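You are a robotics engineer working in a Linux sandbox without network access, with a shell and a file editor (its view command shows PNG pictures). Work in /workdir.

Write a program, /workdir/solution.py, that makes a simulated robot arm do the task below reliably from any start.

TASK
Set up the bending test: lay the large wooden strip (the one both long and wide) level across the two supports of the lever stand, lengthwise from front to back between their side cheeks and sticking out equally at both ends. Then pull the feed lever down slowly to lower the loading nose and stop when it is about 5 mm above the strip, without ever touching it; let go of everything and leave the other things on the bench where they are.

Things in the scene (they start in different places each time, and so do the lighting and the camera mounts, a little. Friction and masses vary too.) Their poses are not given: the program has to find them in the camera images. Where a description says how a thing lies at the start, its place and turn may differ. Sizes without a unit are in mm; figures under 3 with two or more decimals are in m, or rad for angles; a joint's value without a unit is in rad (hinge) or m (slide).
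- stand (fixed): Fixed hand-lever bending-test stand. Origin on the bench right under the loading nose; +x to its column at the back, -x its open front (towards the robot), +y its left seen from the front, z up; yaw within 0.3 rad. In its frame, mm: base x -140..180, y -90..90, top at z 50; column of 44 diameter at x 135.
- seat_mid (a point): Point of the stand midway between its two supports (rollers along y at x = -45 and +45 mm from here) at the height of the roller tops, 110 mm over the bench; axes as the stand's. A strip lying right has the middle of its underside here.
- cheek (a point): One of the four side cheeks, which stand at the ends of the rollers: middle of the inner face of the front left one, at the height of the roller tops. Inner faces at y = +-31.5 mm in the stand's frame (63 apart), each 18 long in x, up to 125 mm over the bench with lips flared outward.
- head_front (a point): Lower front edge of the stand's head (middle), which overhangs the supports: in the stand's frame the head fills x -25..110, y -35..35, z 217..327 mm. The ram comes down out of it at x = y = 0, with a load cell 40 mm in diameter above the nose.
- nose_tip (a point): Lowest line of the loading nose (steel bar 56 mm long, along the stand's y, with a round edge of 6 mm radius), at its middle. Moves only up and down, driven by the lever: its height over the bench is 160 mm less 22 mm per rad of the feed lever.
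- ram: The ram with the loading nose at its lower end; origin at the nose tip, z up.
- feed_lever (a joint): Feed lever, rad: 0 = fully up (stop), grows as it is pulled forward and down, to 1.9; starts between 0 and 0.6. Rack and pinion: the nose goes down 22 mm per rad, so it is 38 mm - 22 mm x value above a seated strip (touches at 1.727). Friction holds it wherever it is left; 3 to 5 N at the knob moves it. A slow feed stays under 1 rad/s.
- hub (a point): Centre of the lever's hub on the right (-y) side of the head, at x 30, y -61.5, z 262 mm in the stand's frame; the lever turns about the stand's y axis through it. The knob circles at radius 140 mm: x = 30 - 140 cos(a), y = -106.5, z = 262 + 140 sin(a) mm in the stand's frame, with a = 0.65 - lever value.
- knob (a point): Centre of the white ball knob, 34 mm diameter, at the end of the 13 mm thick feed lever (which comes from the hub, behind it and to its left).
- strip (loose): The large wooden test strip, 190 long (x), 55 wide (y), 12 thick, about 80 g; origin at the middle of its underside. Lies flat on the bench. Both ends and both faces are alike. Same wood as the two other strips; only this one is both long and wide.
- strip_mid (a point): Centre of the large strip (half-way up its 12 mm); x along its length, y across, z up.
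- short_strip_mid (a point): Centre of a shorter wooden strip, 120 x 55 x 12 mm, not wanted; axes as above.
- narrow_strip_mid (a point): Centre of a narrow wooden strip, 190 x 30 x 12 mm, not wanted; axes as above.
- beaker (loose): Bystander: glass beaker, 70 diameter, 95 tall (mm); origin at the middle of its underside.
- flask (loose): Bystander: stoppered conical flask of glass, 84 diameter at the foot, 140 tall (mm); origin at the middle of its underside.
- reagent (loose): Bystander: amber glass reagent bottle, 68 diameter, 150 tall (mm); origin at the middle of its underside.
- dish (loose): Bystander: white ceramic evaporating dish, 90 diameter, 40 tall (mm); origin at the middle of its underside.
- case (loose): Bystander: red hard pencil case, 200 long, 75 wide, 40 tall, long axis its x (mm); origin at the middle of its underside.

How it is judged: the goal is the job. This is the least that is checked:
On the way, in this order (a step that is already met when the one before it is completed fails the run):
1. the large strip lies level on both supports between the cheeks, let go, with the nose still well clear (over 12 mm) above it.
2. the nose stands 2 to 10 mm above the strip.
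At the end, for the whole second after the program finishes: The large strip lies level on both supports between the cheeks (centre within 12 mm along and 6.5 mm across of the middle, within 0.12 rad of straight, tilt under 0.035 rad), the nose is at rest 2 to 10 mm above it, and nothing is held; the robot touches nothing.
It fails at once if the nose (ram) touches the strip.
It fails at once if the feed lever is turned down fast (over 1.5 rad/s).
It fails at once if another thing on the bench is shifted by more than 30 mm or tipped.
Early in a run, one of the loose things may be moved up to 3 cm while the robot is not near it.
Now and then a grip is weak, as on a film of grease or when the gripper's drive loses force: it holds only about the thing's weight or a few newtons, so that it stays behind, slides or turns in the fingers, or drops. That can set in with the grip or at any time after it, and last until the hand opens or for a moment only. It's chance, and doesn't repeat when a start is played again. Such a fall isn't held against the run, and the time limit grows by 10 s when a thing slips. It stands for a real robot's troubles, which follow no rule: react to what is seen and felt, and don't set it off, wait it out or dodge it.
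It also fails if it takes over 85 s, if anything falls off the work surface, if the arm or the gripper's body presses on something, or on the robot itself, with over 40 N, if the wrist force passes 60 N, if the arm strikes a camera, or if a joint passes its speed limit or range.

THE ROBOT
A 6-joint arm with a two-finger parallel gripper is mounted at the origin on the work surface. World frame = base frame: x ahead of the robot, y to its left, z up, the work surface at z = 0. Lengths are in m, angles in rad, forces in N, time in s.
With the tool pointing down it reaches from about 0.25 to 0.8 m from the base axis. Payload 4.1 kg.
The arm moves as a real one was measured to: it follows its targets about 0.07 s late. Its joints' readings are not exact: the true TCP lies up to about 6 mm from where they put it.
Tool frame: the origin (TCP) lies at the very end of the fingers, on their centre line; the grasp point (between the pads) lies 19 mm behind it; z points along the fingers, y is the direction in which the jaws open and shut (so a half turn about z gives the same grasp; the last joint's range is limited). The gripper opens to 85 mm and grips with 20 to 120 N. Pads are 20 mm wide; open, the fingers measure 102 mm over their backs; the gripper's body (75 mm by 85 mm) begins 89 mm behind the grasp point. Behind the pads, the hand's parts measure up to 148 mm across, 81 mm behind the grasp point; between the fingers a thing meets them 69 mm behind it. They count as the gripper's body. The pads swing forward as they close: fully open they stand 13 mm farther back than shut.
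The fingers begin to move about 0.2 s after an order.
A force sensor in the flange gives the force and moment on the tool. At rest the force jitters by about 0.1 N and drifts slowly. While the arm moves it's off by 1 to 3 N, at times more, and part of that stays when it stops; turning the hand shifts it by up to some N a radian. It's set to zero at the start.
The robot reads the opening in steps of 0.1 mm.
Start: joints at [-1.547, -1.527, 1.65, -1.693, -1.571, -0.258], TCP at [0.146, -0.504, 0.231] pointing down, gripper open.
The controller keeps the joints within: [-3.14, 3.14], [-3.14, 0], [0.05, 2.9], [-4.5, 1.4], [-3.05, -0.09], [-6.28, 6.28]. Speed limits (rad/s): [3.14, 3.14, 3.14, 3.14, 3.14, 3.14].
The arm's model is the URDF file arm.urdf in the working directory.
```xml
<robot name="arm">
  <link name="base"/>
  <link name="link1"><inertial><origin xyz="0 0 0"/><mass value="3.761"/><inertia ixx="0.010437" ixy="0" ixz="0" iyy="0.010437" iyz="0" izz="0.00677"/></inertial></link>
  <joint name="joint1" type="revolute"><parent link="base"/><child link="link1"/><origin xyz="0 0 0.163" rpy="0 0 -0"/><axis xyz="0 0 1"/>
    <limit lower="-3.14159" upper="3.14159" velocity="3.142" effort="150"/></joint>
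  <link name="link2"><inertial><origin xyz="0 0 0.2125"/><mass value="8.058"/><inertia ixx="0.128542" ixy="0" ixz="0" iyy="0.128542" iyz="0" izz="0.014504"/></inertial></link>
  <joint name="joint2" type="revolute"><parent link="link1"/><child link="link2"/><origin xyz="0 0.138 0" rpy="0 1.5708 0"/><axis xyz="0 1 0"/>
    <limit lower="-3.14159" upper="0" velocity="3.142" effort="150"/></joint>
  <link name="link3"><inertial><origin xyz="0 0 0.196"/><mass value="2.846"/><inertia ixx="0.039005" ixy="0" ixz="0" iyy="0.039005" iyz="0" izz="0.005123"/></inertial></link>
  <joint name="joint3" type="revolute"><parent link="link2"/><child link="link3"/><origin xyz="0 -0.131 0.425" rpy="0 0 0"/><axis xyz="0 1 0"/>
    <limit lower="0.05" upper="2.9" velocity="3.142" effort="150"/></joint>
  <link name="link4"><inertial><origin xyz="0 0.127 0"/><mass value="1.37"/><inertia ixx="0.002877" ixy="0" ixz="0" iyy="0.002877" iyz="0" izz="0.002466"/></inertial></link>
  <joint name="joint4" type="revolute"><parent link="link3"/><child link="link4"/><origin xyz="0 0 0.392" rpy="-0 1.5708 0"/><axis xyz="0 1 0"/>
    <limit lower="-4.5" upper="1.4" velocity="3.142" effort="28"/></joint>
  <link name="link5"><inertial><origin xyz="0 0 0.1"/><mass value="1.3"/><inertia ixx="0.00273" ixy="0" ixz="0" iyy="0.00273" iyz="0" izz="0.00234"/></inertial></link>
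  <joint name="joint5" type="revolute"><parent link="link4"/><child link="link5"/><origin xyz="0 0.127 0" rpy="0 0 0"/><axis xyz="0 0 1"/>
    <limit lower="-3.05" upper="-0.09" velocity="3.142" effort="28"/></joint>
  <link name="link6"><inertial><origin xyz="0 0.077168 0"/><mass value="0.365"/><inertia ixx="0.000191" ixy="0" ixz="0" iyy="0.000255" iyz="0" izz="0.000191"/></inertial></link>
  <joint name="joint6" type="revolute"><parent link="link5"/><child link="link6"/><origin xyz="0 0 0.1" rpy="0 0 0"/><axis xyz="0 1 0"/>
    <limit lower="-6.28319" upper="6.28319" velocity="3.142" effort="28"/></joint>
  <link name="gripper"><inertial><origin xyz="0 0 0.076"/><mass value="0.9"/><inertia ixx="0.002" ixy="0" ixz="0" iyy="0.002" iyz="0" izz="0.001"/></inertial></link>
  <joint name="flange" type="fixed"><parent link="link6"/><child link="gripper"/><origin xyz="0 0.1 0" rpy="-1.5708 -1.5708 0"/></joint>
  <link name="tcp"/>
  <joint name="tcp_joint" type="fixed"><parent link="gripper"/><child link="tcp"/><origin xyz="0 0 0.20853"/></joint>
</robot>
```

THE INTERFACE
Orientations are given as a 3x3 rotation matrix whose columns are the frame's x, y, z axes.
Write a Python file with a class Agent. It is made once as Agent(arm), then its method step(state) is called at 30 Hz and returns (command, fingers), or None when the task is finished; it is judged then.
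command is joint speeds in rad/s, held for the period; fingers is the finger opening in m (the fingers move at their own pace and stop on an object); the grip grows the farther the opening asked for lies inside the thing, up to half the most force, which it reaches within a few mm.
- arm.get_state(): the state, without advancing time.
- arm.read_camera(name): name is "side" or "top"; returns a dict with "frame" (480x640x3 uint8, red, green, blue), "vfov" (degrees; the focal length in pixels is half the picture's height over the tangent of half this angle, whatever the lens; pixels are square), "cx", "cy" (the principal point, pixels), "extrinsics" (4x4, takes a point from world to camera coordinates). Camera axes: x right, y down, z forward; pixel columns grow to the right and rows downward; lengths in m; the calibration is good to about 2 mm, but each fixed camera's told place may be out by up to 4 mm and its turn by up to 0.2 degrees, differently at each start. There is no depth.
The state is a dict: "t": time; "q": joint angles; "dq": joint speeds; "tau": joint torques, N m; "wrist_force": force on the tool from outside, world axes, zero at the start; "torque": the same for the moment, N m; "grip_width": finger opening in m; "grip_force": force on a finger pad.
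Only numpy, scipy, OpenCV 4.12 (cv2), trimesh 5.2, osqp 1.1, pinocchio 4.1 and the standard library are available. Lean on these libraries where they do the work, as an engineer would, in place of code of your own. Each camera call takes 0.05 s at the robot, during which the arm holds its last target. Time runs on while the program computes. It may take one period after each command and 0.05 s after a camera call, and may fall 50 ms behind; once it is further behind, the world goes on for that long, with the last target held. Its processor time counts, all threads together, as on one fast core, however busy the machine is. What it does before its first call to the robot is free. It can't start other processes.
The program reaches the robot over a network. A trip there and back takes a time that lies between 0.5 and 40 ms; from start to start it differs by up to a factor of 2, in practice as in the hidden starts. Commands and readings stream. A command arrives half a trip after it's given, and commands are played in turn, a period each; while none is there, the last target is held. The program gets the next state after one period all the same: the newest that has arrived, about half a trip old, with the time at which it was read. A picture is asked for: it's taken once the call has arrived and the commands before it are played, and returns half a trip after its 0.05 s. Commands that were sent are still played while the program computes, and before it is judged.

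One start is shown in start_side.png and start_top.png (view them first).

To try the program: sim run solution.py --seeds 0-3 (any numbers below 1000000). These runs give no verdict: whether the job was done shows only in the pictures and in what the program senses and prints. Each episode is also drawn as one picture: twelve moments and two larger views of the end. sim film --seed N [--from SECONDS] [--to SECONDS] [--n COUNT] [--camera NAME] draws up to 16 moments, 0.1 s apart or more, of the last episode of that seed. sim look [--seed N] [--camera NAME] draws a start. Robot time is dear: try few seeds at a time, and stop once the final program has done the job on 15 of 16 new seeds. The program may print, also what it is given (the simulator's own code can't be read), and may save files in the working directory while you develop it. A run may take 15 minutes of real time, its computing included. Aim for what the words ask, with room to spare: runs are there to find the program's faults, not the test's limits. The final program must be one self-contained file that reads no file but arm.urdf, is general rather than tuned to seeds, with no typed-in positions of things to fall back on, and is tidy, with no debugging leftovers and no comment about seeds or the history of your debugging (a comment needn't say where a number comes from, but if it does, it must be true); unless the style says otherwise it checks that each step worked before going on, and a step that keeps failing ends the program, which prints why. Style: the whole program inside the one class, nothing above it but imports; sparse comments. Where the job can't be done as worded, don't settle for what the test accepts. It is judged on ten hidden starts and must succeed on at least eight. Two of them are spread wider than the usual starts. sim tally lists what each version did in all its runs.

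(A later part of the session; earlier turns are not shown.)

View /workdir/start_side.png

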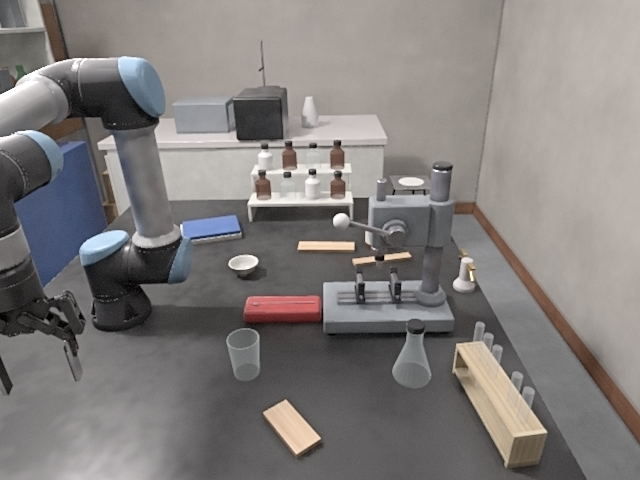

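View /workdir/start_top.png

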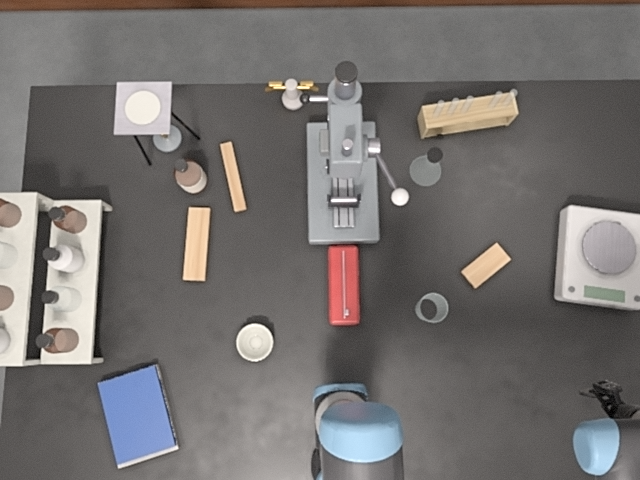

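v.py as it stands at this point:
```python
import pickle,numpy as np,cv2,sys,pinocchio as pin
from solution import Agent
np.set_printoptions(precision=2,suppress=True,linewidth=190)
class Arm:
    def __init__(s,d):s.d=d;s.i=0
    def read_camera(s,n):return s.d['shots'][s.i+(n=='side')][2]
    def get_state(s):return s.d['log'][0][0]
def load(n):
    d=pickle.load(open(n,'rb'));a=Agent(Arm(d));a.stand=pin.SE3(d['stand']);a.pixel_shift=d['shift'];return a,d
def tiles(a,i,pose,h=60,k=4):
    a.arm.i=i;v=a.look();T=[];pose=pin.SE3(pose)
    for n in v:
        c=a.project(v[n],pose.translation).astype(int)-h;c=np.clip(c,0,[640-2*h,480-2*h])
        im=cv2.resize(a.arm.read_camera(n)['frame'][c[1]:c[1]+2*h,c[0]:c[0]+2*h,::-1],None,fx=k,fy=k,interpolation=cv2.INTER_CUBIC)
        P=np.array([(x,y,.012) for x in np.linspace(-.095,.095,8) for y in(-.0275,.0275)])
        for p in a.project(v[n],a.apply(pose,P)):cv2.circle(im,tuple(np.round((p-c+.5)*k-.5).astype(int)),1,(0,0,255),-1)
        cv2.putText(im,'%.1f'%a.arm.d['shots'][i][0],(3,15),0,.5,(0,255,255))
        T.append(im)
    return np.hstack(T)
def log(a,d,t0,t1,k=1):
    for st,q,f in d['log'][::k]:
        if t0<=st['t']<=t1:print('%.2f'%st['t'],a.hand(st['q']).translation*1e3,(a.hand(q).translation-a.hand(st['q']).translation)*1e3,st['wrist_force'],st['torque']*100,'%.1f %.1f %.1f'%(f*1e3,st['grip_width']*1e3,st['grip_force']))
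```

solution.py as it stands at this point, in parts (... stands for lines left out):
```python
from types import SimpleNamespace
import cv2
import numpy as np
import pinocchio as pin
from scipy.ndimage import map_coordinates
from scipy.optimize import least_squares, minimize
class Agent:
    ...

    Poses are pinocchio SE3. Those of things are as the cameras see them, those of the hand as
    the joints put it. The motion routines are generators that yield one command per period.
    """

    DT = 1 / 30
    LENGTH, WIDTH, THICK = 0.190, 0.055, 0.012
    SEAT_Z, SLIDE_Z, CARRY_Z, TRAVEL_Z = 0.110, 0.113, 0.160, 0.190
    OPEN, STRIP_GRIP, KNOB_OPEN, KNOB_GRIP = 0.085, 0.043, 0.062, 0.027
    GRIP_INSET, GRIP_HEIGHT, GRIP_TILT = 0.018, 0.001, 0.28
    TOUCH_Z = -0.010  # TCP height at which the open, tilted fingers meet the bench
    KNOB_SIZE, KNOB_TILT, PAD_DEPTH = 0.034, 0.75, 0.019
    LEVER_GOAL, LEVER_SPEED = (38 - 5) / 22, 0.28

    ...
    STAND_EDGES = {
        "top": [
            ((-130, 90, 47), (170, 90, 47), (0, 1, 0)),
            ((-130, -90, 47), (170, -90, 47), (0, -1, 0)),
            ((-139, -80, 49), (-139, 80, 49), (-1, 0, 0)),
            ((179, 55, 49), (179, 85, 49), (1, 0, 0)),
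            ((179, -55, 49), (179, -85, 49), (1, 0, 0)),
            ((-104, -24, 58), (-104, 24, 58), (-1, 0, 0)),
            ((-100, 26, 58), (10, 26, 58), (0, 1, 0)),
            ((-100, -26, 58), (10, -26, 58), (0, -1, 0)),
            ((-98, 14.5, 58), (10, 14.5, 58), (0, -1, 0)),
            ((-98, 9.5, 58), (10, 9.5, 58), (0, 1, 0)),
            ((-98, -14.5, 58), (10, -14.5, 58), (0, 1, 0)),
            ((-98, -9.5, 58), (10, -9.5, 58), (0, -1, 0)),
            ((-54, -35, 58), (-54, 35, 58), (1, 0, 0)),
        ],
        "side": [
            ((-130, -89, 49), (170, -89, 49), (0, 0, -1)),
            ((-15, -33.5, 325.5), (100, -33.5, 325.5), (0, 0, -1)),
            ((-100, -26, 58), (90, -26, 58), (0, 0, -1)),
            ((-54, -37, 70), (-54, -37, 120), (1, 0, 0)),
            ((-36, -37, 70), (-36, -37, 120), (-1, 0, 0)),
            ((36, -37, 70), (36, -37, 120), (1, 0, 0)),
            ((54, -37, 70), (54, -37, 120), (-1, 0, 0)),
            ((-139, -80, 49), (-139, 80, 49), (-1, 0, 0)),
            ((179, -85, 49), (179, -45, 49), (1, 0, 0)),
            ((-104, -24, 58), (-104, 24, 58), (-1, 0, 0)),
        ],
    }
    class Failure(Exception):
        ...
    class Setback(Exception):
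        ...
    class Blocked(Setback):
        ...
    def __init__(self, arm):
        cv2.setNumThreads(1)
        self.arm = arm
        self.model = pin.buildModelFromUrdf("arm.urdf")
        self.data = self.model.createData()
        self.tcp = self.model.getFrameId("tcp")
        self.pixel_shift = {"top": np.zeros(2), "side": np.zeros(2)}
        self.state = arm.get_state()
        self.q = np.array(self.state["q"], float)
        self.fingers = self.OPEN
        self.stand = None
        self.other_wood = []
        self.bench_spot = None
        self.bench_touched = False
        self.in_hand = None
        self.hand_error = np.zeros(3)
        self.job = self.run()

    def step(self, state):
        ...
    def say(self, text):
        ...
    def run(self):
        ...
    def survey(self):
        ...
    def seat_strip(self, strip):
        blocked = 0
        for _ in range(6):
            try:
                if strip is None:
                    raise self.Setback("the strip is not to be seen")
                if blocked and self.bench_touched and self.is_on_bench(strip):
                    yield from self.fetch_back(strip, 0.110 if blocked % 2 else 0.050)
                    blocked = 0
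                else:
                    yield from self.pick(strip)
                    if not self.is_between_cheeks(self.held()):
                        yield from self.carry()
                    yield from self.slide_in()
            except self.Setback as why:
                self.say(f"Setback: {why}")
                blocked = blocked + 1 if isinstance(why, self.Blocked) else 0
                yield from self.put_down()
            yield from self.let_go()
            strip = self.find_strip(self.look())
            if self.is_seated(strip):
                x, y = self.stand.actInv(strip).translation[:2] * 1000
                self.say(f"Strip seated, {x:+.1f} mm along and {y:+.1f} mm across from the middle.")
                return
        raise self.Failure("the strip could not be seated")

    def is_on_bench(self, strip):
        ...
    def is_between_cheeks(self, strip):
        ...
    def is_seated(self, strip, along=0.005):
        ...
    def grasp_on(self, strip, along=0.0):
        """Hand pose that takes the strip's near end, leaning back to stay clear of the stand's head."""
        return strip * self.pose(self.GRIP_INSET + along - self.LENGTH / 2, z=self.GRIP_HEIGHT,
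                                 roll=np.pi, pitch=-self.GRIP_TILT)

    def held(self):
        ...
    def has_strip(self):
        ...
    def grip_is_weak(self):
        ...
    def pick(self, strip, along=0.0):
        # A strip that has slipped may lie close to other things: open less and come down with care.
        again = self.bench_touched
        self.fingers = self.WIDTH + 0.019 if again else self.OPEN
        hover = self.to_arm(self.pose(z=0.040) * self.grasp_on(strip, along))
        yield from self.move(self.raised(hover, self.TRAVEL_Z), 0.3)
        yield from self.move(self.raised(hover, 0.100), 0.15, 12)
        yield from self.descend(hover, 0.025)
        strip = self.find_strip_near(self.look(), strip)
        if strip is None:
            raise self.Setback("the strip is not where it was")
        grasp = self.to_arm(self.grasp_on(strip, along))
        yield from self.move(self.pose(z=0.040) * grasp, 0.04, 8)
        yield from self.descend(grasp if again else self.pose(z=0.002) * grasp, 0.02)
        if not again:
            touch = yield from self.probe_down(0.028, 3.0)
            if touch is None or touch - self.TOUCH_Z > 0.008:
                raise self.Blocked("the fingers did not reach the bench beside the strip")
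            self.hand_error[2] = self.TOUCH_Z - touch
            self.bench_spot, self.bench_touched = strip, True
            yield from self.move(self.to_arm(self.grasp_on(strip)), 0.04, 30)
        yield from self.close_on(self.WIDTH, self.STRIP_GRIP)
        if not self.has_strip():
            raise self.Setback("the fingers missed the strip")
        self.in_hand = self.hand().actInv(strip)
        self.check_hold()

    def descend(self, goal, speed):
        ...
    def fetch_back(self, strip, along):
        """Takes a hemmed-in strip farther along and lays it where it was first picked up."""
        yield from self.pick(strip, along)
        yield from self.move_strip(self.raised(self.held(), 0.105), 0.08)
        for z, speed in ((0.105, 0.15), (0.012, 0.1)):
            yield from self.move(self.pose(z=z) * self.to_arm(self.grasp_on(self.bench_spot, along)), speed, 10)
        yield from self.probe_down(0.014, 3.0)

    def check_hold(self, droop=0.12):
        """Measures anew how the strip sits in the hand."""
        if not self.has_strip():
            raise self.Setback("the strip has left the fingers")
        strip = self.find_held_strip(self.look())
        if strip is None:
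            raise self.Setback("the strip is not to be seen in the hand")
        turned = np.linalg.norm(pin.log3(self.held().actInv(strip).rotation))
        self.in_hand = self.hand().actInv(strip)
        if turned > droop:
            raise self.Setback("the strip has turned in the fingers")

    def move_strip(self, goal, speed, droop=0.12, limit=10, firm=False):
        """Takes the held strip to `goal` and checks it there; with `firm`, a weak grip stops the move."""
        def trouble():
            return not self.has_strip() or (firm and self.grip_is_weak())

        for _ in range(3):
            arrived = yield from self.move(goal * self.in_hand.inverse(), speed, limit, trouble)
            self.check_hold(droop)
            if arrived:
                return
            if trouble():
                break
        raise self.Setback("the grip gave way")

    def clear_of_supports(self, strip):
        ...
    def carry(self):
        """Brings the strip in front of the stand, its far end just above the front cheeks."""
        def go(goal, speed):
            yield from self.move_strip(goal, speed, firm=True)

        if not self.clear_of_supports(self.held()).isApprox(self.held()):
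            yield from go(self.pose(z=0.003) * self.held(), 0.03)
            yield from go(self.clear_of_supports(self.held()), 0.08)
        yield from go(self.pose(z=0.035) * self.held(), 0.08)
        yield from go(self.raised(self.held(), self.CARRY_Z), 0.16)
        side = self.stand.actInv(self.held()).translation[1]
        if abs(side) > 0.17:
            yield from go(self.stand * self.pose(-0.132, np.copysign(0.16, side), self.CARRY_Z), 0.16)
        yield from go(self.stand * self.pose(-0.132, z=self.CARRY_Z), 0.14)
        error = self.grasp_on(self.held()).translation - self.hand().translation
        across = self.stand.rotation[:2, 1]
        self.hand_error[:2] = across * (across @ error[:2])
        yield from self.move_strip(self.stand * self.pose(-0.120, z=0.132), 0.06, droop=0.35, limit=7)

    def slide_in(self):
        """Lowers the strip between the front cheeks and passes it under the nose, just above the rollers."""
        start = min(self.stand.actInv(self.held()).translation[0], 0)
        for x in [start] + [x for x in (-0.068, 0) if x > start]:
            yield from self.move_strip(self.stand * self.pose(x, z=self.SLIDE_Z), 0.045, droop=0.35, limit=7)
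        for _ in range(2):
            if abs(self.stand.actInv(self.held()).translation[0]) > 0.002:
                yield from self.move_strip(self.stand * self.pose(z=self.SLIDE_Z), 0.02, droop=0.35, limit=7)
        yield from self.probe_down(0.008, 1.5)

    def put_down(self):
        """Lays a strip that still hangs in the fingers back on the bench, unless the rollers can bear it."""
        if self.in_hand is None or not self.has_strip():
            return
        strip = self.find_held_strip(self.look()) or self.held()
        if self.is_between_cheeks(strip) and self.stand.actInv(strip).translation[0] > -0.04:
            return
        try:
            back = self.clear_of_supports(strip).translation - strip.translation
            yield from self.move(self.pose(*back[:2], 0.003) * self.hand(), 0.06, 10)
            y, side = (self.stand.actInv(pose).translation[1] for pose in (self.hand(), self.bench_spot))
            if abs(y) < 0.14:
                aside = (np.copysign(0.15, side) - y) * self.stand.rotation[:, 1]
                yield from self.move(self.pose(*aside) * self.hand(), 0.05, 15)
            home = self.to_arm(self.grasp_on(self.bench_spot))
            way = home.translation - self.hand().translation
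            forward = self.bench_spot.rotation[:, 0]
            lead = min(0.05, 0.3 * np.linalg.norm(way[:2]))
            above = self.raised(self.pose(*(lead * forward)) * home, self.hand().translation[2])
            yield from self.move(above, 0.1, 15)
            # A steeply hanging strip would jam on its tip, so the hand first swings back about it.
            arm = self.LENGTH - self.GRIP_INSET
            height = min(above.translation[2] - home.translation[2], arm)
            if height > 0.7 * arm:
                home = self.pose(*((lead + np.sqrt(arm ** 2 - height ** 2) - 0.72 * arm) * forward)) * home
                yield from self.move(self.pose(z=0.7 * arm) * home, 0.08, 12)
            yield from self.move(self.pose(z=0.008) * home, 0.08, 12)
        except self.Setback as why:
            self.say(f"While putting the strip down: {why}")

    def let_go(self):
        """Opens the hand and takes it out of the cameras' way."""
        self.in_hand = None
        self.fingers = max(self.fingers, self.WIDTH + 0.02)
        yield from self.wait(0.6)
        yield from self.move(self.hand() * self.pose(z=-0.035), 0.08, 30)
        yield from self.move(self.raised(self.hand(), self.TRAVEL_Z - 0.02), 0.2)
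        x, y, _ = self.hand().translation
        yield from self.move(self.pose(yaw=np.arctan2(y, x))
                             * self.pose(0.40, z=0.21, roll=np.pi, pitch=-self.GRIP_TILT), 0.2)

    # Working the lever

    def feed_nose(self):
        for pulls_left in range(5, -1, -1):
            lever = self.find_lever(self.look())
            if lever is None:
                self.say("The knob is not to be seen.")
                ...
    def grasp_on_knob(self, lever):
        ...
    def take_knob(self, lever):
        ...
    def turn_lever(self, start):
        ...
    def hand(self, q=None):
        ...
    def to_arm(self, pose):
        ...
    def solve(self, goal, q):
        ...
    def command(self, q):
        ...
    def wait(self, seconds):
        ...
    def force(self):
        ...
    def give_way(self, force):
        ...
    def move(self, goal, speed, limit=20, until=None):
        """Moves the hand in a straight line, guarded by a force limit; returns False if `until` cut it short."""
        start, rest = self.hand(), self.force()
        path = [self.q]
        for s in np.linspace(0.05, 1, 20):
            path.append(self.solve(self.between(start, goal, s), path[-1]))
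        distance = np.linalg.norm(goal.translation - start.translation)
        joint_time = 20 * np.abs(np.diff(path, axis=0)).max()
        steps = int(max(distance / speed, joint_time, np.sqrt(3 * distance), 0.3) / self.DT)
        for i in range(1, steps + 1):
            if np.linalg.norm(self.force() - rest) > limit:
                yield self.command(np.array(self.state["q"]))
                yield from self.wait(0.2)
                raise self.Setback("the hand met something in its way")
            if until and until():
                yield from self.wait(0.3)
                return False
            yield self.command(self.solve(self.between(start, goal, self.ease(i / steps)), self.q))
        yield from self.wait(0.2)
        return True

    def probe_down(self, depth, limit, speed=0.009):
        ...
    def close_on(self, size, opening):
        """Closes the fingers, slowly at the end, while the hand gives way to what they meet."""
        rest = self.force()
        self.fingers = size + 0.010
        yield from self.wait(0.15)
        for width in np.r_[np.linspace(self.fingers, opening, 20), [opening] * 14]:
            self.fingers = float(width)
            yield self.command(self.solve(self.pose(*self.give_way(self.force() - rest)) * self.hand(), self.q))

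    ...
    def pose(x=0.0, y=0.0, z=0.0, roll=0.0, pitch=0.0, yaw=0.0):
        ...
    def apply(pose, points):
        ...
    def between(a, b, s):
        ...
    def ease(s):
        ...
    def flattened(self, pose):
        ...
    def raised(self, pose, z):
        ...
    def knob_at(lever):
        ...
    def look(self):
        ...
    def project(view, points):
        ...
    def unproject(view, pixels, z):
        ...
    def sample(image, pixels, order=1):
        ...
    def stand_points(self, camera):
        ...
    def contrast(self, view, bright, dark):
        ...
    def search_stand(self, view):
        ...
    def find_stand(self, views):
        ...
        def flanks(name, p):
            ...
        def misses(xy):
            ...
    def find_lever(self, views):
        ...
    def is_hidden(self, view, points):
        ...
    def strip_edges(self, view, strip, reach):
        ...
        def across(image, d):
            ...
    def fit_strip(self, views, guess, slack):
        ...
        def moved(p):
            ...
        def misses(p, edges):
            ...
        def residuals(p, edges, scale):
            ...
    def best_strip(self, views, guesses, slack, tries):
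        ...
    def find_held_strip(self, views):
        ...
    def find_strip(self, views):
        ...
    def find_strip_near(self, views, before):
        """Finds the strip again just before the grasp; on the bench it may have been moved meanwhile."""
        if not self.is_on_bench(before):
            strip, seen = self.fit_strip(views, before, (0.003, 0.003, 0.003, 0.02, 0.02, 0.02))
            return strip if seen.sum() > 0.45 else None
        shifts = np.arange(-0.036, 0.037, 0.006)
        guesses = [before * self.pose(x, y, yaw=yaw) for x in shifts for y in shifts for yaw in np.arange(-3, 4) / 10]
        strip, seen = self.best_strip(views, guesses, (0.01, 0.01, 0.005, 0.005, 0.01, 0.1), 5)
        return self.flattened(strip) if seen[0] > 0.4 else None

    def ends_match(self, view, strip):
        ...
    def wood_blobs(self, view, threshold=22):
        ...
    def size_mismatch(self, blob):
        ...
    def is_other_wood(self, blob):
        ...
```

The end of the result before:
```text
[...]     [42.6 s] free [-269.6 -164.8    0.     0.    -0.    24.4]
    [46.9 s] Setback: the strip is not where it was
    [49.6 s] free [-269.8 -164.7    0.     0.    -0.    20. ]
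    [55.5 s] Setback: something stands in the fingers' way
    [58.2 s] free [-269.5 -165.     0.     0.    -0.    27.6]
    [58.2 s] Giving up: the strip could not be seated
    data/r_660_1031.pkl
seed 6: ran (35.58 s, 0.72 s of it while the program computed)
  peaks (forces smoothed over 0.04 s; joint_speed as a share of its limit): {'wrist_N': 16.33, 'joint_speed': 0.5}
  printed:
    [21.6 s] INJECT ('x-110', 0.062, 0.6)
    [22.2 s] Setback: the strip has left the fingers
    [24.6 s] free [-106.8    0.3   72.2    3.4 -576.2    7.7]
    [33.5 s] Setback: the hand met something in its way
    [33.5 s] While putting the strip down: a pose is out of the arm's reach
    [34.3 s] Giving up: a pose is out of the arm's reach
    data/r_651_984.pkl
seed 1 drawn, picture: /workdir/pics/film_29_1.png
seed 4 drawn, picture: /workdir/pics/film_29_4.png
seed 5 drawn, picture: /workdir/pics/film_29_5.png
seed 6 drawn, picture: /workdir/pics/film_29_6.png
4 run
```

```bash
cd /workdir; python - <<'E'
from v import *
a,d=load('data/r_647_1048.pkl');log(a,d,21.7,22.3,2);print();log(a,d,32.6,33.6,3);print();log(a,d,35.3,35.8,2);print()
def at(t,pose=None):
    i=min(range(0,len(d['shots']),2),key=lambda i:abs(d['shots'][i][0]-t));F={i:r for i,g,r in d['fits']}
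    return tiles(a,i,F[i],80,3)
T=[at(19),at(33.4)]
a,d=load('data/r_660_1031.pkl');log(a,d,14.9,16,2);print();T+=[at(15.2),at(31.2)]
a,d=load('data/r_651_984.pkl');log(a,d,32.5,33.6,2);print(d['log'][-1][1]);T+=[at(24.6),at(33.5)]
cv2.imwrite('pics/a.png',np.hstack([np.vstack(T[::2]),np.vstack(T[1::2])]))
E
```

View /workdir/pics/a.png

View /workdir/pics/film_29_6.png

```text
21.76 [402.84 135.42 163.57] [ 0.12  0.4  -0.11] [-0.45  4.06  2.61] [-28.12  49.84   4.25] 43.0 54.5 7.1
21.82 [402.93 135.55 163.59] [ 0.61  1.36 -0.12] [-0.65  3.68  3.33] [-37.02  50.62   2.76] 43.0 54.5 7.1
21.89 [403.38 136.16 163.66] [ 1.11  2.57 -0.2 ] [-1.85  2.25  5.26] [-65.87  48.5   -6.47] 43.0 54.5 7.4
21.96 [404.31 137.39 163.95] [ 1.5   3.86 -0.49] [-2.77  0.85  8.2 ] [-101.25   44.94  -15.6 ] 43.0 54.5 7.8
22.02 [405.61 139.47 164.26] [ 1.89  5.   -0.79] [-3.57  0.73 12.52] [-94.16  54.7  -12.46] 43.0 54.6 8.7
22.09 [407.24 142.27 164.51] [ 2.31  6.09 -1.05] [-4.07  0.89 15.39] [-96.87  51.19 -14.05] 43.0 54.6 9.8
22.16 [409.22 145.76 164.73] [0. 0. 0.] [-4.55  0.36 17.64] [-104.07   45.67  -16.74] 43.0 54.6 11.5
22.23 [410.61 147.87 165.23] [-1.39 -2.11 -0.5 ] [-0.96  3.44  9.12] [-38.54  29.71  -1.08] 43.0 54.6 11.8
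22.29 [409.57 146.3  165.05] [-0.35 -0.55 -0.32] [-1.73  4.07  5.18] [ 9.85 67.47 16.02] 43.0 54.6 11.0

32.61 [297.02  59.53   1.04] [-0.82  0.31 -0.14] [1.24 3.77 3.46] [-25.82 -23.9   -6.16] 43.0 50.4 61.6
32.71 [296.41  59.76   1.05] [-0.22  0.08 -0.13] [-0.4   5.07  0.08] [-5.03 49.5  13.85] 43.0 51.9 42.1
32.81 [296.2   59.86   0.92] [-0.01 -0.01 -0.  ] [0.1  4.78 0.41] [-12.04  42.49   9.65] 43.0 54.3 8.9
32.91 [296.18  59.87   0.9 ] [ 0.02 -0.02  0.02] [-0.12  4.66  0.45] [-12.    45.87   9.99] 43.0 54.3 9.3
33.01 [296.17  59.87   0.9 ] [ 0.02 -0.02  0.02] [-0.13  4.72  0.39] [-12.41  43.67   9.44] 43.0 54.2 10.6
33.23 [296.17  59.87   0.89] [ 0.03 -0.02  0.03] [-0.21  4.63  0.3 ] [-13.03  45.64   9.66] 43.0 54.2 10.6
33.33 [296.17  59.87   0.9 ] [ 0.02 -0.02  0.02] [-0.26  4.65  0.54] [-12.6   44.54   9.19] 43.0 54.2 10.6
33.43 [296.17  59.86   0.89] [ 0.03 -0.02  0.11] [-0.24  4.55  0.65] [-12.4   45.28   9.61] 43.0 54.2 10.6

35.34 [284.64 102.23   4.12] [ 0.5   1.08 -0.2 ] [-0.49  1.78  3.58] [-91.05  32.33 -23.91] 43.0 54.0 11.9
35.41 [285.06 102.59   4.15] [ 1.11  1.85 -0.23] [-0.41  1.61  3.57] [-95.2   31.22 -26.32] 43.0 54.0 11.9
35.48 [285.86 103.45   4.17] [ 1.73  2.58 -0.25] [-0.5   1.73  3.92] [-93.49  28.49 -26.24] 43.0 54.1 10.6
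35.54 [287.07 104.76   4.18] [ 2.35  3.31 -0.27] [-0.23  1.37  3.36] [-96.29  27.3  -26.88] 43.0 54.2 10.6
35.61 [288.69 106.51   4.2 ] [ 2.96  4.02 -0.29] [-0.3   0.88  3.77] [-99.83  24.56 -29.2 ] 43.0 54.2 10.5
35.67 [291.25 108.27   4.74] [0. 0. 0.] [-16.65  -4.78  30.36] [-212.52  274.03  -46.27] 43.0 50.4 56.8
35.74 [292.78 109.44   5.07] [-1.53 -1.17 -0.32] [ 0.22  4.22 11.27] [-18.79 -54.64 -18.77] 43.0 49.6 60.2

14.92 [ 433.64 -117.15  164.12] [-1.86 10.27 -0.01] [-1.72 -1.54 -1.38] [-1.79 74.25  9.56] 43.0 52.0 42.6
14.98 [ 432.44 -110.48  164.13] [-0.65  3.59 -0.02] [-1.58 -1.16 -0.99] [-2.58 66.23 10.4 ] 43.0 54.8 6.2
15.05 [ 431.9  -107.27  164.19] [-0.12  0.39 -0.08] [-1.94 -0.92 -0.8 ] [ 4.95 57.66 14.33] 43.0 54.8 2.9
15.12 [ 431.82 -106.83  164.18] [-0.04 -0.05 -0.07] [-1.81 -1.75 -1.78] [-11.21  55.42   7.69] 43.0 54.8 2.5
15.18 [ 431.79 -106.85  164.16] [-0.   -0.03 -0.05] [-3.44 -1.49  2.65] [-8.82 67.45  7.06] 43.0 54.8 2.7
15.25 [ 431.87 -106.92  164.28] [-0.09  0.04 -0.08] [-3.43 -1.66  1.64] [-3.75 69.08 10.24] 43.0 54.8 2.6
15.75 [ 432.37 -107.15  165.21] [ 0.01 -0.   -0.01] [-6.29 -0.18 13.1 ] [48.32 66.54 22.14] 43.0 50.7 60.4
15.82 [ 432.49 -107.14  165.48] [-0.12 -0.   -0.28] [-3.54 -0.61  4.28] [39.96 69.45 19.17] 43.0 50.6 61.3
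15.88 [ 432.53 -107.14  165.53] [-0.15 -0.01 -0.32] [-3.66 -0.32  3.83] [37.5  71.08 18.9 ] 43.0 50.6 61.4
15.95 [ 432.54 -107.14  165.52] [-0.17 -0.01 -0.32] [-3.87 -0.4   3.96] [37.67 71.96 18.73] 75.0 50.6 61.4

32.56 [480.71  -6.32  29.66] [-0.52  0.07 -0.92] [-4.39 -0.28  8.3 ] [-17.16 -37.72   1.25] 43.0 50.6 63.3
32.62 [480.67  -6.32  29.67] [-0.53  0.07 -0.96] [-3.69 -0.3   8.15] [-16.4  -53.3    4.75] 43.0 50.6 63.3
32.69 [480.65  -6.33  29.67] [-0.55  0.07 -1.  ] [-2.98 -0.24  8.  ] [-14.95 -66.45   7.67] 43.0 50.6 63.3
32.76 [480.64  -6.34  29.68] [-0.56  0.07 -1.03] [-2.52 -0.3   8.23] [-13.41 -77.29   9.76] 43.0 50.6 63.3
32.83 [480.64  -6.36  29.69] [-0.58  0.09 -1.02] [-1.63  0.01  8.24] [-13.15 -87.72  11.82] 43.0 50.6 63.5
33.02 [480.64  -6.36  29.7 ] [-0.63  0.09 -0.76] [-1.27 -0.11  8.44] [ -13.4  -103.46   10.76] 43.0 50.6 63.5
33.09 [480.59  -6.33  29.72] [-0.66  0.08 -0.25] [-0.81 -0.09  7.51] [ -8.45 -90.77  12.46] 43.0 50.6 63.2
33.16 [480.46  -6.32  29.9 ] [-0.66  0.08  0.36] [-1.09  0.02  5.37] [  1.48 -47.6   12.85] 43.0 50.5 62.7
33.23 [480.22  -6.29  30.21] [-0.59  0.07  1.1 ] [-1.84 -0.19  3.26] [ 6.5  20.94  7.61] 43.0 50.5 62.2
33.29 [479.85  -6.25  30.68] [0. 0. 0.] [-2.05 -0.24 -0.37] [  6.95 109.35   5.18] 43.0 50.5 62.2
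33.36 [479.79  -6.22  31.61] [ 0.07 -0.03 -0.93] [-1.99 -0.85  0.83] [  5.92 120.32  -6.18] 43.0 50.5 62.1
33.42 [479.95  -6.25  31.22] [-0.09 -0.   -0.55] [-2.09 -0.93 -0.83] [  3.21 122.05  -3.51] 43.0 50.5 62.0
33.49 [479.92  -6.29  30.82] [-0.06  0.04 -0.15] [-1.53 -0.9  -0.45] [  1.48 110.97  -5.02] 43.0 50.5 62.1
[-0.53 -1.18  2.81 -3.99 -1.23 -0.32]
```

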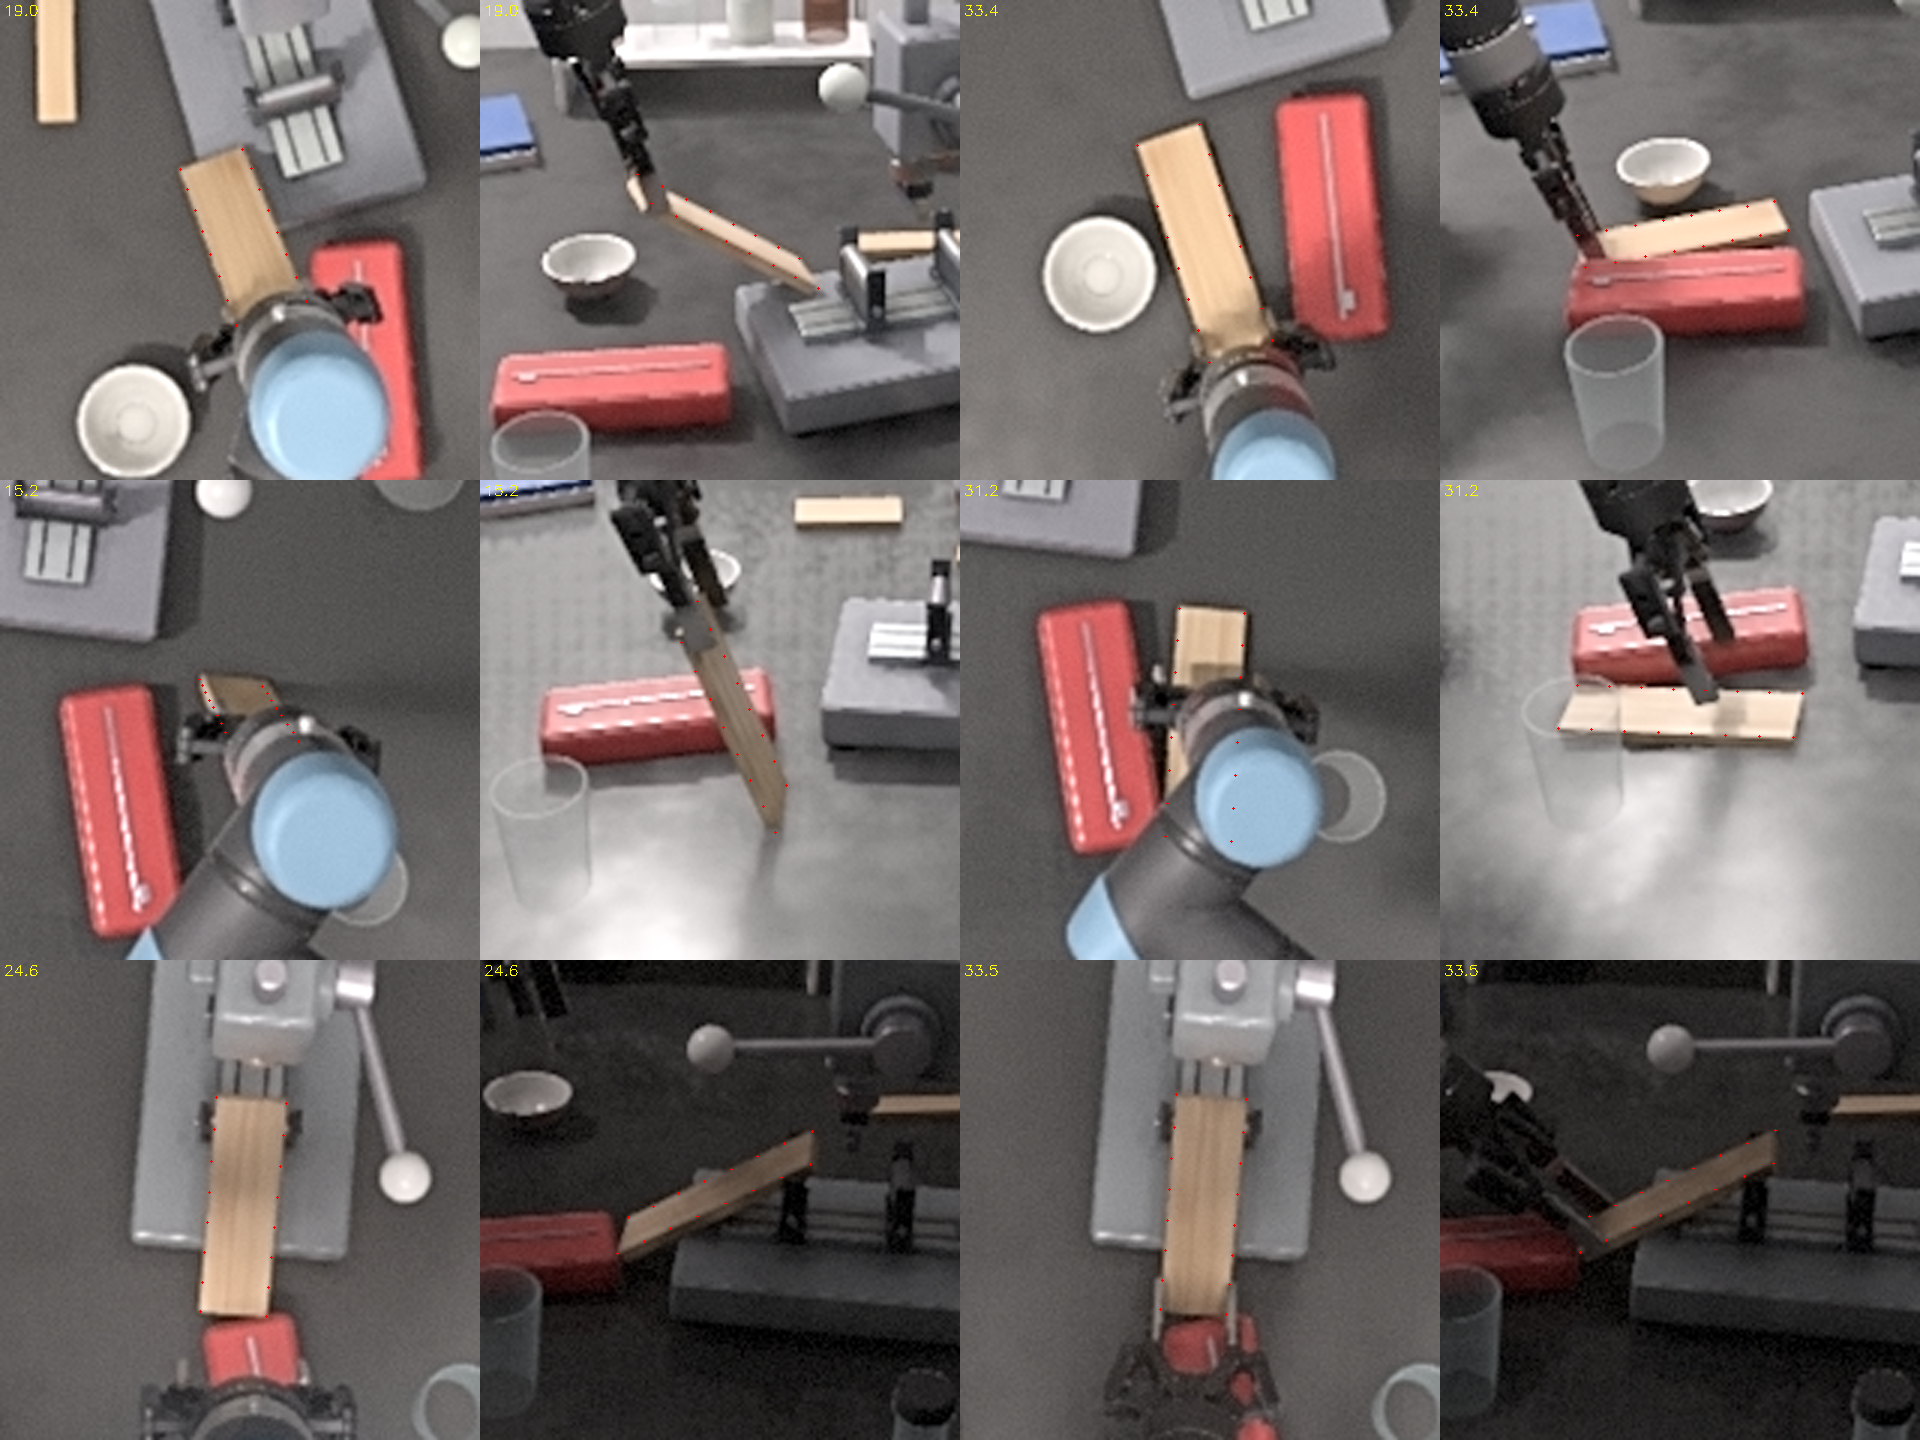

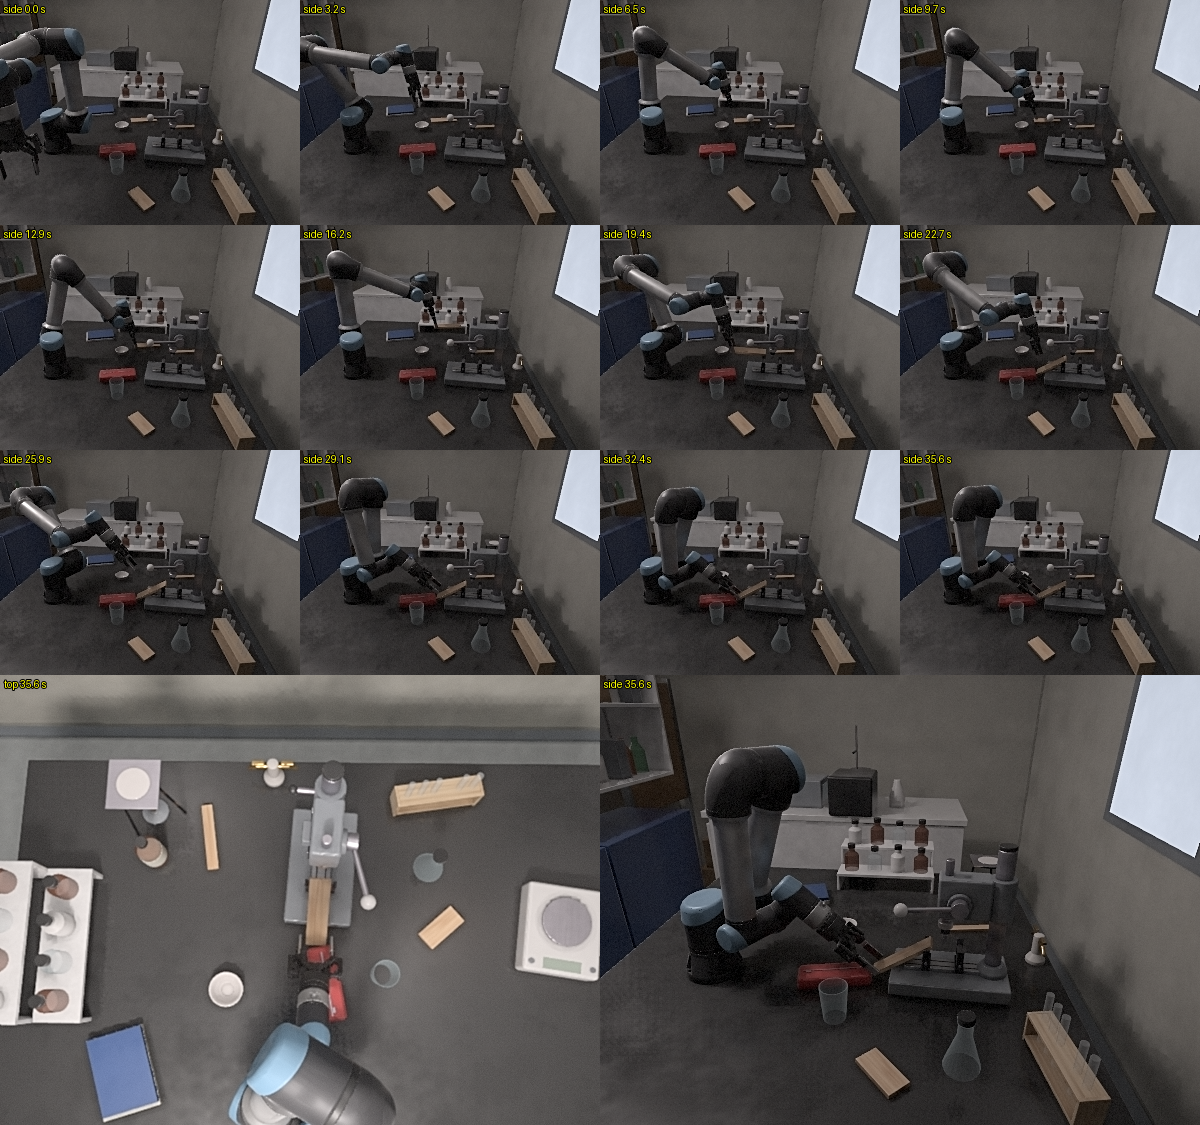

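```bash
cd /workdir; python - <<'E'
s=open('solution.py').read()
def rep(a,b):
    global s
    assert a in s,a
    s=s.replace(a,b)
def swap(a,b,new):
    global s
    i=s.index(a); j=s.index(b,i); s=s[:i]+new+s[j:]
swap('    def put_down','    def let_go','''    def put_down(self):
        """Lays down a strip that is still in the fingers, unless the rollers can bear it."""
        if self.in_hand is None or not self.has_strip():
            return
        strip = self.held()
        if self.is_between_cheeks(strip) and self.stand.actInv(strip).translation[0] > -0.04:
            return
        try:
            home = self.last_grasp
            if np.linalg.norm(home.translation - self.hand().translation) > 0.1:
                home = self.to_arm(self.grasp_on(self.bench_spot))
                back = self.clear_of_supports(strip).translation - strip.translation
                yield from self.move(self.pose(*back[:2], 0.003) * self.hand(), 0.06)
                yield from self.move(self.raised(self.hand(), self.HANG_Z), 0.1, 30)
                yield from self.move(self.raised(home, self.HANG_Z), 0.13)
                strip = self.find_held_strip(self.look())
                if not self.has_strip():
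                    return
                if strip is None or strip.rotation[2, 0] < -0.55:
                    yield from self.swing_down(home)
            yield from self.move(self.pose(z=0.004) * home, 0.06, 15)
        except self.Setback as why:
            self.say(f"While putting the strip down: {why}")

    def swing_down(self, home):
        """A steeply hanging strip would jam on its tip, so the hand comes down in an arc about that tip."""
        radius, last = self.LENGTH - self.GRIP_INSET + 0.008, 0.6

        def on_arc(angle):
            ahead = radius * (np.cos(last) - np.cos(angle)) * self.bench_spot.rotation[:2, 0]
            return self.pose(*ahead, radius * np.sin(angle)) * home

        yield from self.move(self.pose(z=0.008) * on_arc(np.pi / 2), 0.1, 12)
        rest, z = self.force(), self.hand().translation[2]
        for angle in np.linspace(np.pi / 2, last, 80):
            push = self.force() - rest
            if np.linalg.norm(push) > 30:
                raise self.Setback("the strip jams")
            z += self.give_way(push)[2] if push[2] > 3 else -0.06 * self.DT * max(np.cos(angle), 0.3)
            yield self.command(self.solve(self.raised(on_arc(angle), z), self.q))
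            z = self.hand().translation[2]

''')
rep('TRAVEL_Z = 0.110, 0.113, 0.160, 0.190','TRAVEL_Z, HANG_Z = 0.110, 0.113, 0.160, 0.190, 0.235')
rep('''        self.hand_error = np.zeros(3)
''','''        self.last_grasp = None
        self.hand_error = np.zeros(3)
        self.force_unloaded = self.force()
''')
rep('''        self.in_hand = self.hand().actInv(strip)
        self.check_hold()''','''        self.in_hand, self.last_grasp = self.hand().actInv(strip), self.hand()
        self.check_hold()''')
rep('''        return strip * self.pose(self.GRIP_INSET + along - self.LENGTH / 2, z=self.GRIP_HEIGHT,
                                 roll=np.pi, pitch=-self.GRIP_TILT)''','''        tilt = np.clip(self.GRIP_TILT - np.arcsin(strip.rotation[2, 0]), 0.06, 0.5)
        return strip * self.pose(self.GRIP_INSET + along - self.LENGTH / 2, z=self.GRIP_HEIGHT, roll=np.pi, pitch=-tilt)''')
rep('def check_hold(self, droop=0.12)','def check_hold(self)');rep('check_hold(droop)','check_hold()')
rep('speed, droop=0.12, ','speed, ');rep(' droop=0.35,','')
rep('if turned > droop:','if turned > (0.35 if self.is_between_cheeks(strip) else 0.14):')
rep('(firm and self.grip_is_weak())','(firm and self.grip_is_weak() and not self.is_between_cheeks(self.held()))')
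rep('self.pose(-0.132, z=self.CARRY_Z), 0.14','self.pose(-0.127, z=0.146), 0.14')
rep('self.pose(-0.120, z=0.132)','self.pose(-0.118, z=0.131)')
rep('''            if np.linalg.norm(self.force() - rest) > limit:
''','''            if np.linalg.norm(self.force() - [rest, self.force_unloaded], axis=1).min() > limit:
''')
rep('''        rest = self.force()
        self.fingers = size''','''        rest = self.force_unloaded = self.force()
        self.fingers = size''')
rep('if seen[0] > 0.4 else None','if seen[0] > 0.15 and seen.sum() > 0.45 else None')
rep('blocked = blocked + 1 if isinstance(why, self.Blocked) else 0','blocked += isinstance(why, self.Blocked)')
open('solution.py','w').write(s)
E
cat solution.py devtail.py inject.py > dev.py; sim run dev.py --seeds 1,4,5,6
```

```text
seed 1: ran (95.75 s, 1.0 s of it while the program computed)
  peaks (forces smoothed over 0.04 s; joint_speed as a share of its limit): {'wrist_N': 15.16, 'joint_speed': 0.51}
  printed:
    [18.5 s] INJECT ('y120', 0.0545, 99)
    [19.0 s] held [-145.    75.7  102.8   34.8  637.3   51.6] grip 6
    [19.0 s] Setback: the strip has turned in the fingers
    [23.4 s] held [ -88.6  369.4  155.9  499.9 1448.1  160.8] grip 6
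    [33.7 s] free [  -1.   344.7    0.     0.     0.  -300.6]
    [43.0 s] Setback: the grip gave way
    [47.0 s] free [   4.9  352.4    0.     0.     0.  -274.7]
    [56.4 s] Setback: the grip gave way
    [60.4 s] free [  11.3  360.1    0.     0.     0.  -253.2]
    [82.7 s] free [  0.7   0.2 110.3   0.5  -0.7  -5.7]
    [82.7 s] Strip seated, +0.7 mm along and +0.2 mm across from the middle.
    [94.2 s] Nose 5.0 mm above the strip.
    [94.2 s] free [  1.3   0.3 110.7   0.9   6.1  -3.6]
    [94.2 s] Done.
    data/r_647_1048.pkl
seed 4: ran (71.57 s, 0.87 s of it while the program computed)
  peaks (forces smoothed over 0.04 s; joint_speed as a share of its limit): {'wrist_N': 20.21, 'joint_speed': 0.48}
  printed:
    [16.3 s] INJECT ('y8', 0.0545, 99)
    [16.7 s] held [-131.1    1.5  132.2    6.2  204.    23.5] grip 6
    [17.5 s] held [-120.     0.4  116.     0.6   47.3    2. ] grip 6
    [18.2 s] held [-119.9    0.   113.1    0.7   11.2    1.2] grip 6
    [19.8 s] held [-68.1  -0.  114.8   0.3  85.1  -6. ] grip 6
    [20.8 s] Setback: the hand met something in its way
    [37.5 s] free [ -55.8 -336.2    0.     0.    -0.   797. ]
    [59.5 s] free [ -0.3   0.5 111.3   2.2   4.3   0.2]
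    [59.5 s] Strip seated, -0.3 mm along and +0.5 mm across from the middle.
    [70.0 s] Nose 4.9 mm above the strip.
    [70.0 s] free [ -0.2   0.3 111.7   1.1   8.2  -4. ]
    [70.0 s] Done.
    data/r_664_1001.pkl
seed 5: ran (64.53 s, 0.76 s of it while the program computed)
  peaks (forces smoothed over 0.04 s; joint_speed as a share of its limit): {'wrist_N': 15.15, 'joint_speed': 0.35}
  printed:
    [14.7 s] INJECT ('y200', 0.0548, 0.5)
    [15.2 s] held None grip 3
    [15.2 s] Setback: the strip is not to be seen in the hand
    [18.7 s] held [-137.4 -368.1  146.7  165.5 1295.6 -317.8] grip 62
    [28.8 s] free [ -65.8 -406.2    0.     0.     0.  -443.3]
    [51.0 s] free [ -0.2   0.  107.7   1.5   2.5  -2.5]
    [51.0 s] Strip seated, -0.2 mm along and +0.0 mm across from the middle.
    [63.0 s] Nose 5.0 mm above the strip.
    [63.0 s] free [ -0.2  -0.1 107.9   0.5   7.2  -4.6]
    [63.0 s] Done.
    data/r_660_1031.pkl
seed 6: ran (51.73 s, 0.72 s of it while the program computed)
  peaks (forces smoothed over 0.04 s; joint_speed as a share of its limit): {'wrist_N': 16.39, 'joint_speed': 0.5}
  printed:
    [21.3 s] INJECT ('x-110', 0.062, 0.6)
    [21.9 s] Setback: the strip has left the fingers
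    [24.3 s] free [-106.8    0.1   72.3   -0.1 -575.6    4.1]
    [40.4 s] free [  0.7   0.7 110.6   2.7   6.8   6.9]
    [40.4 s] Strip seated, +0.7 mm along and +0.7 mm across from the middle.
    [50.1 s] Nose 4.9 mm above the strip.
    [50.1 s] free [ -0.1   0.4 110.6   3.1   4.1   0.6]
    [50.1 s] Done.
    data/r_651_984.pkl
seed 1 drawn, picture: /workdir/pics/film_33_1.png
seed 4 drawn, picture: /workdir/pics/film_33_4.png
seed 5 drawn, picture: /workdir/pics/film_33_5.png
seed 6 drawn, picture: /workdir/pics/film_33_6.png
4 run
```

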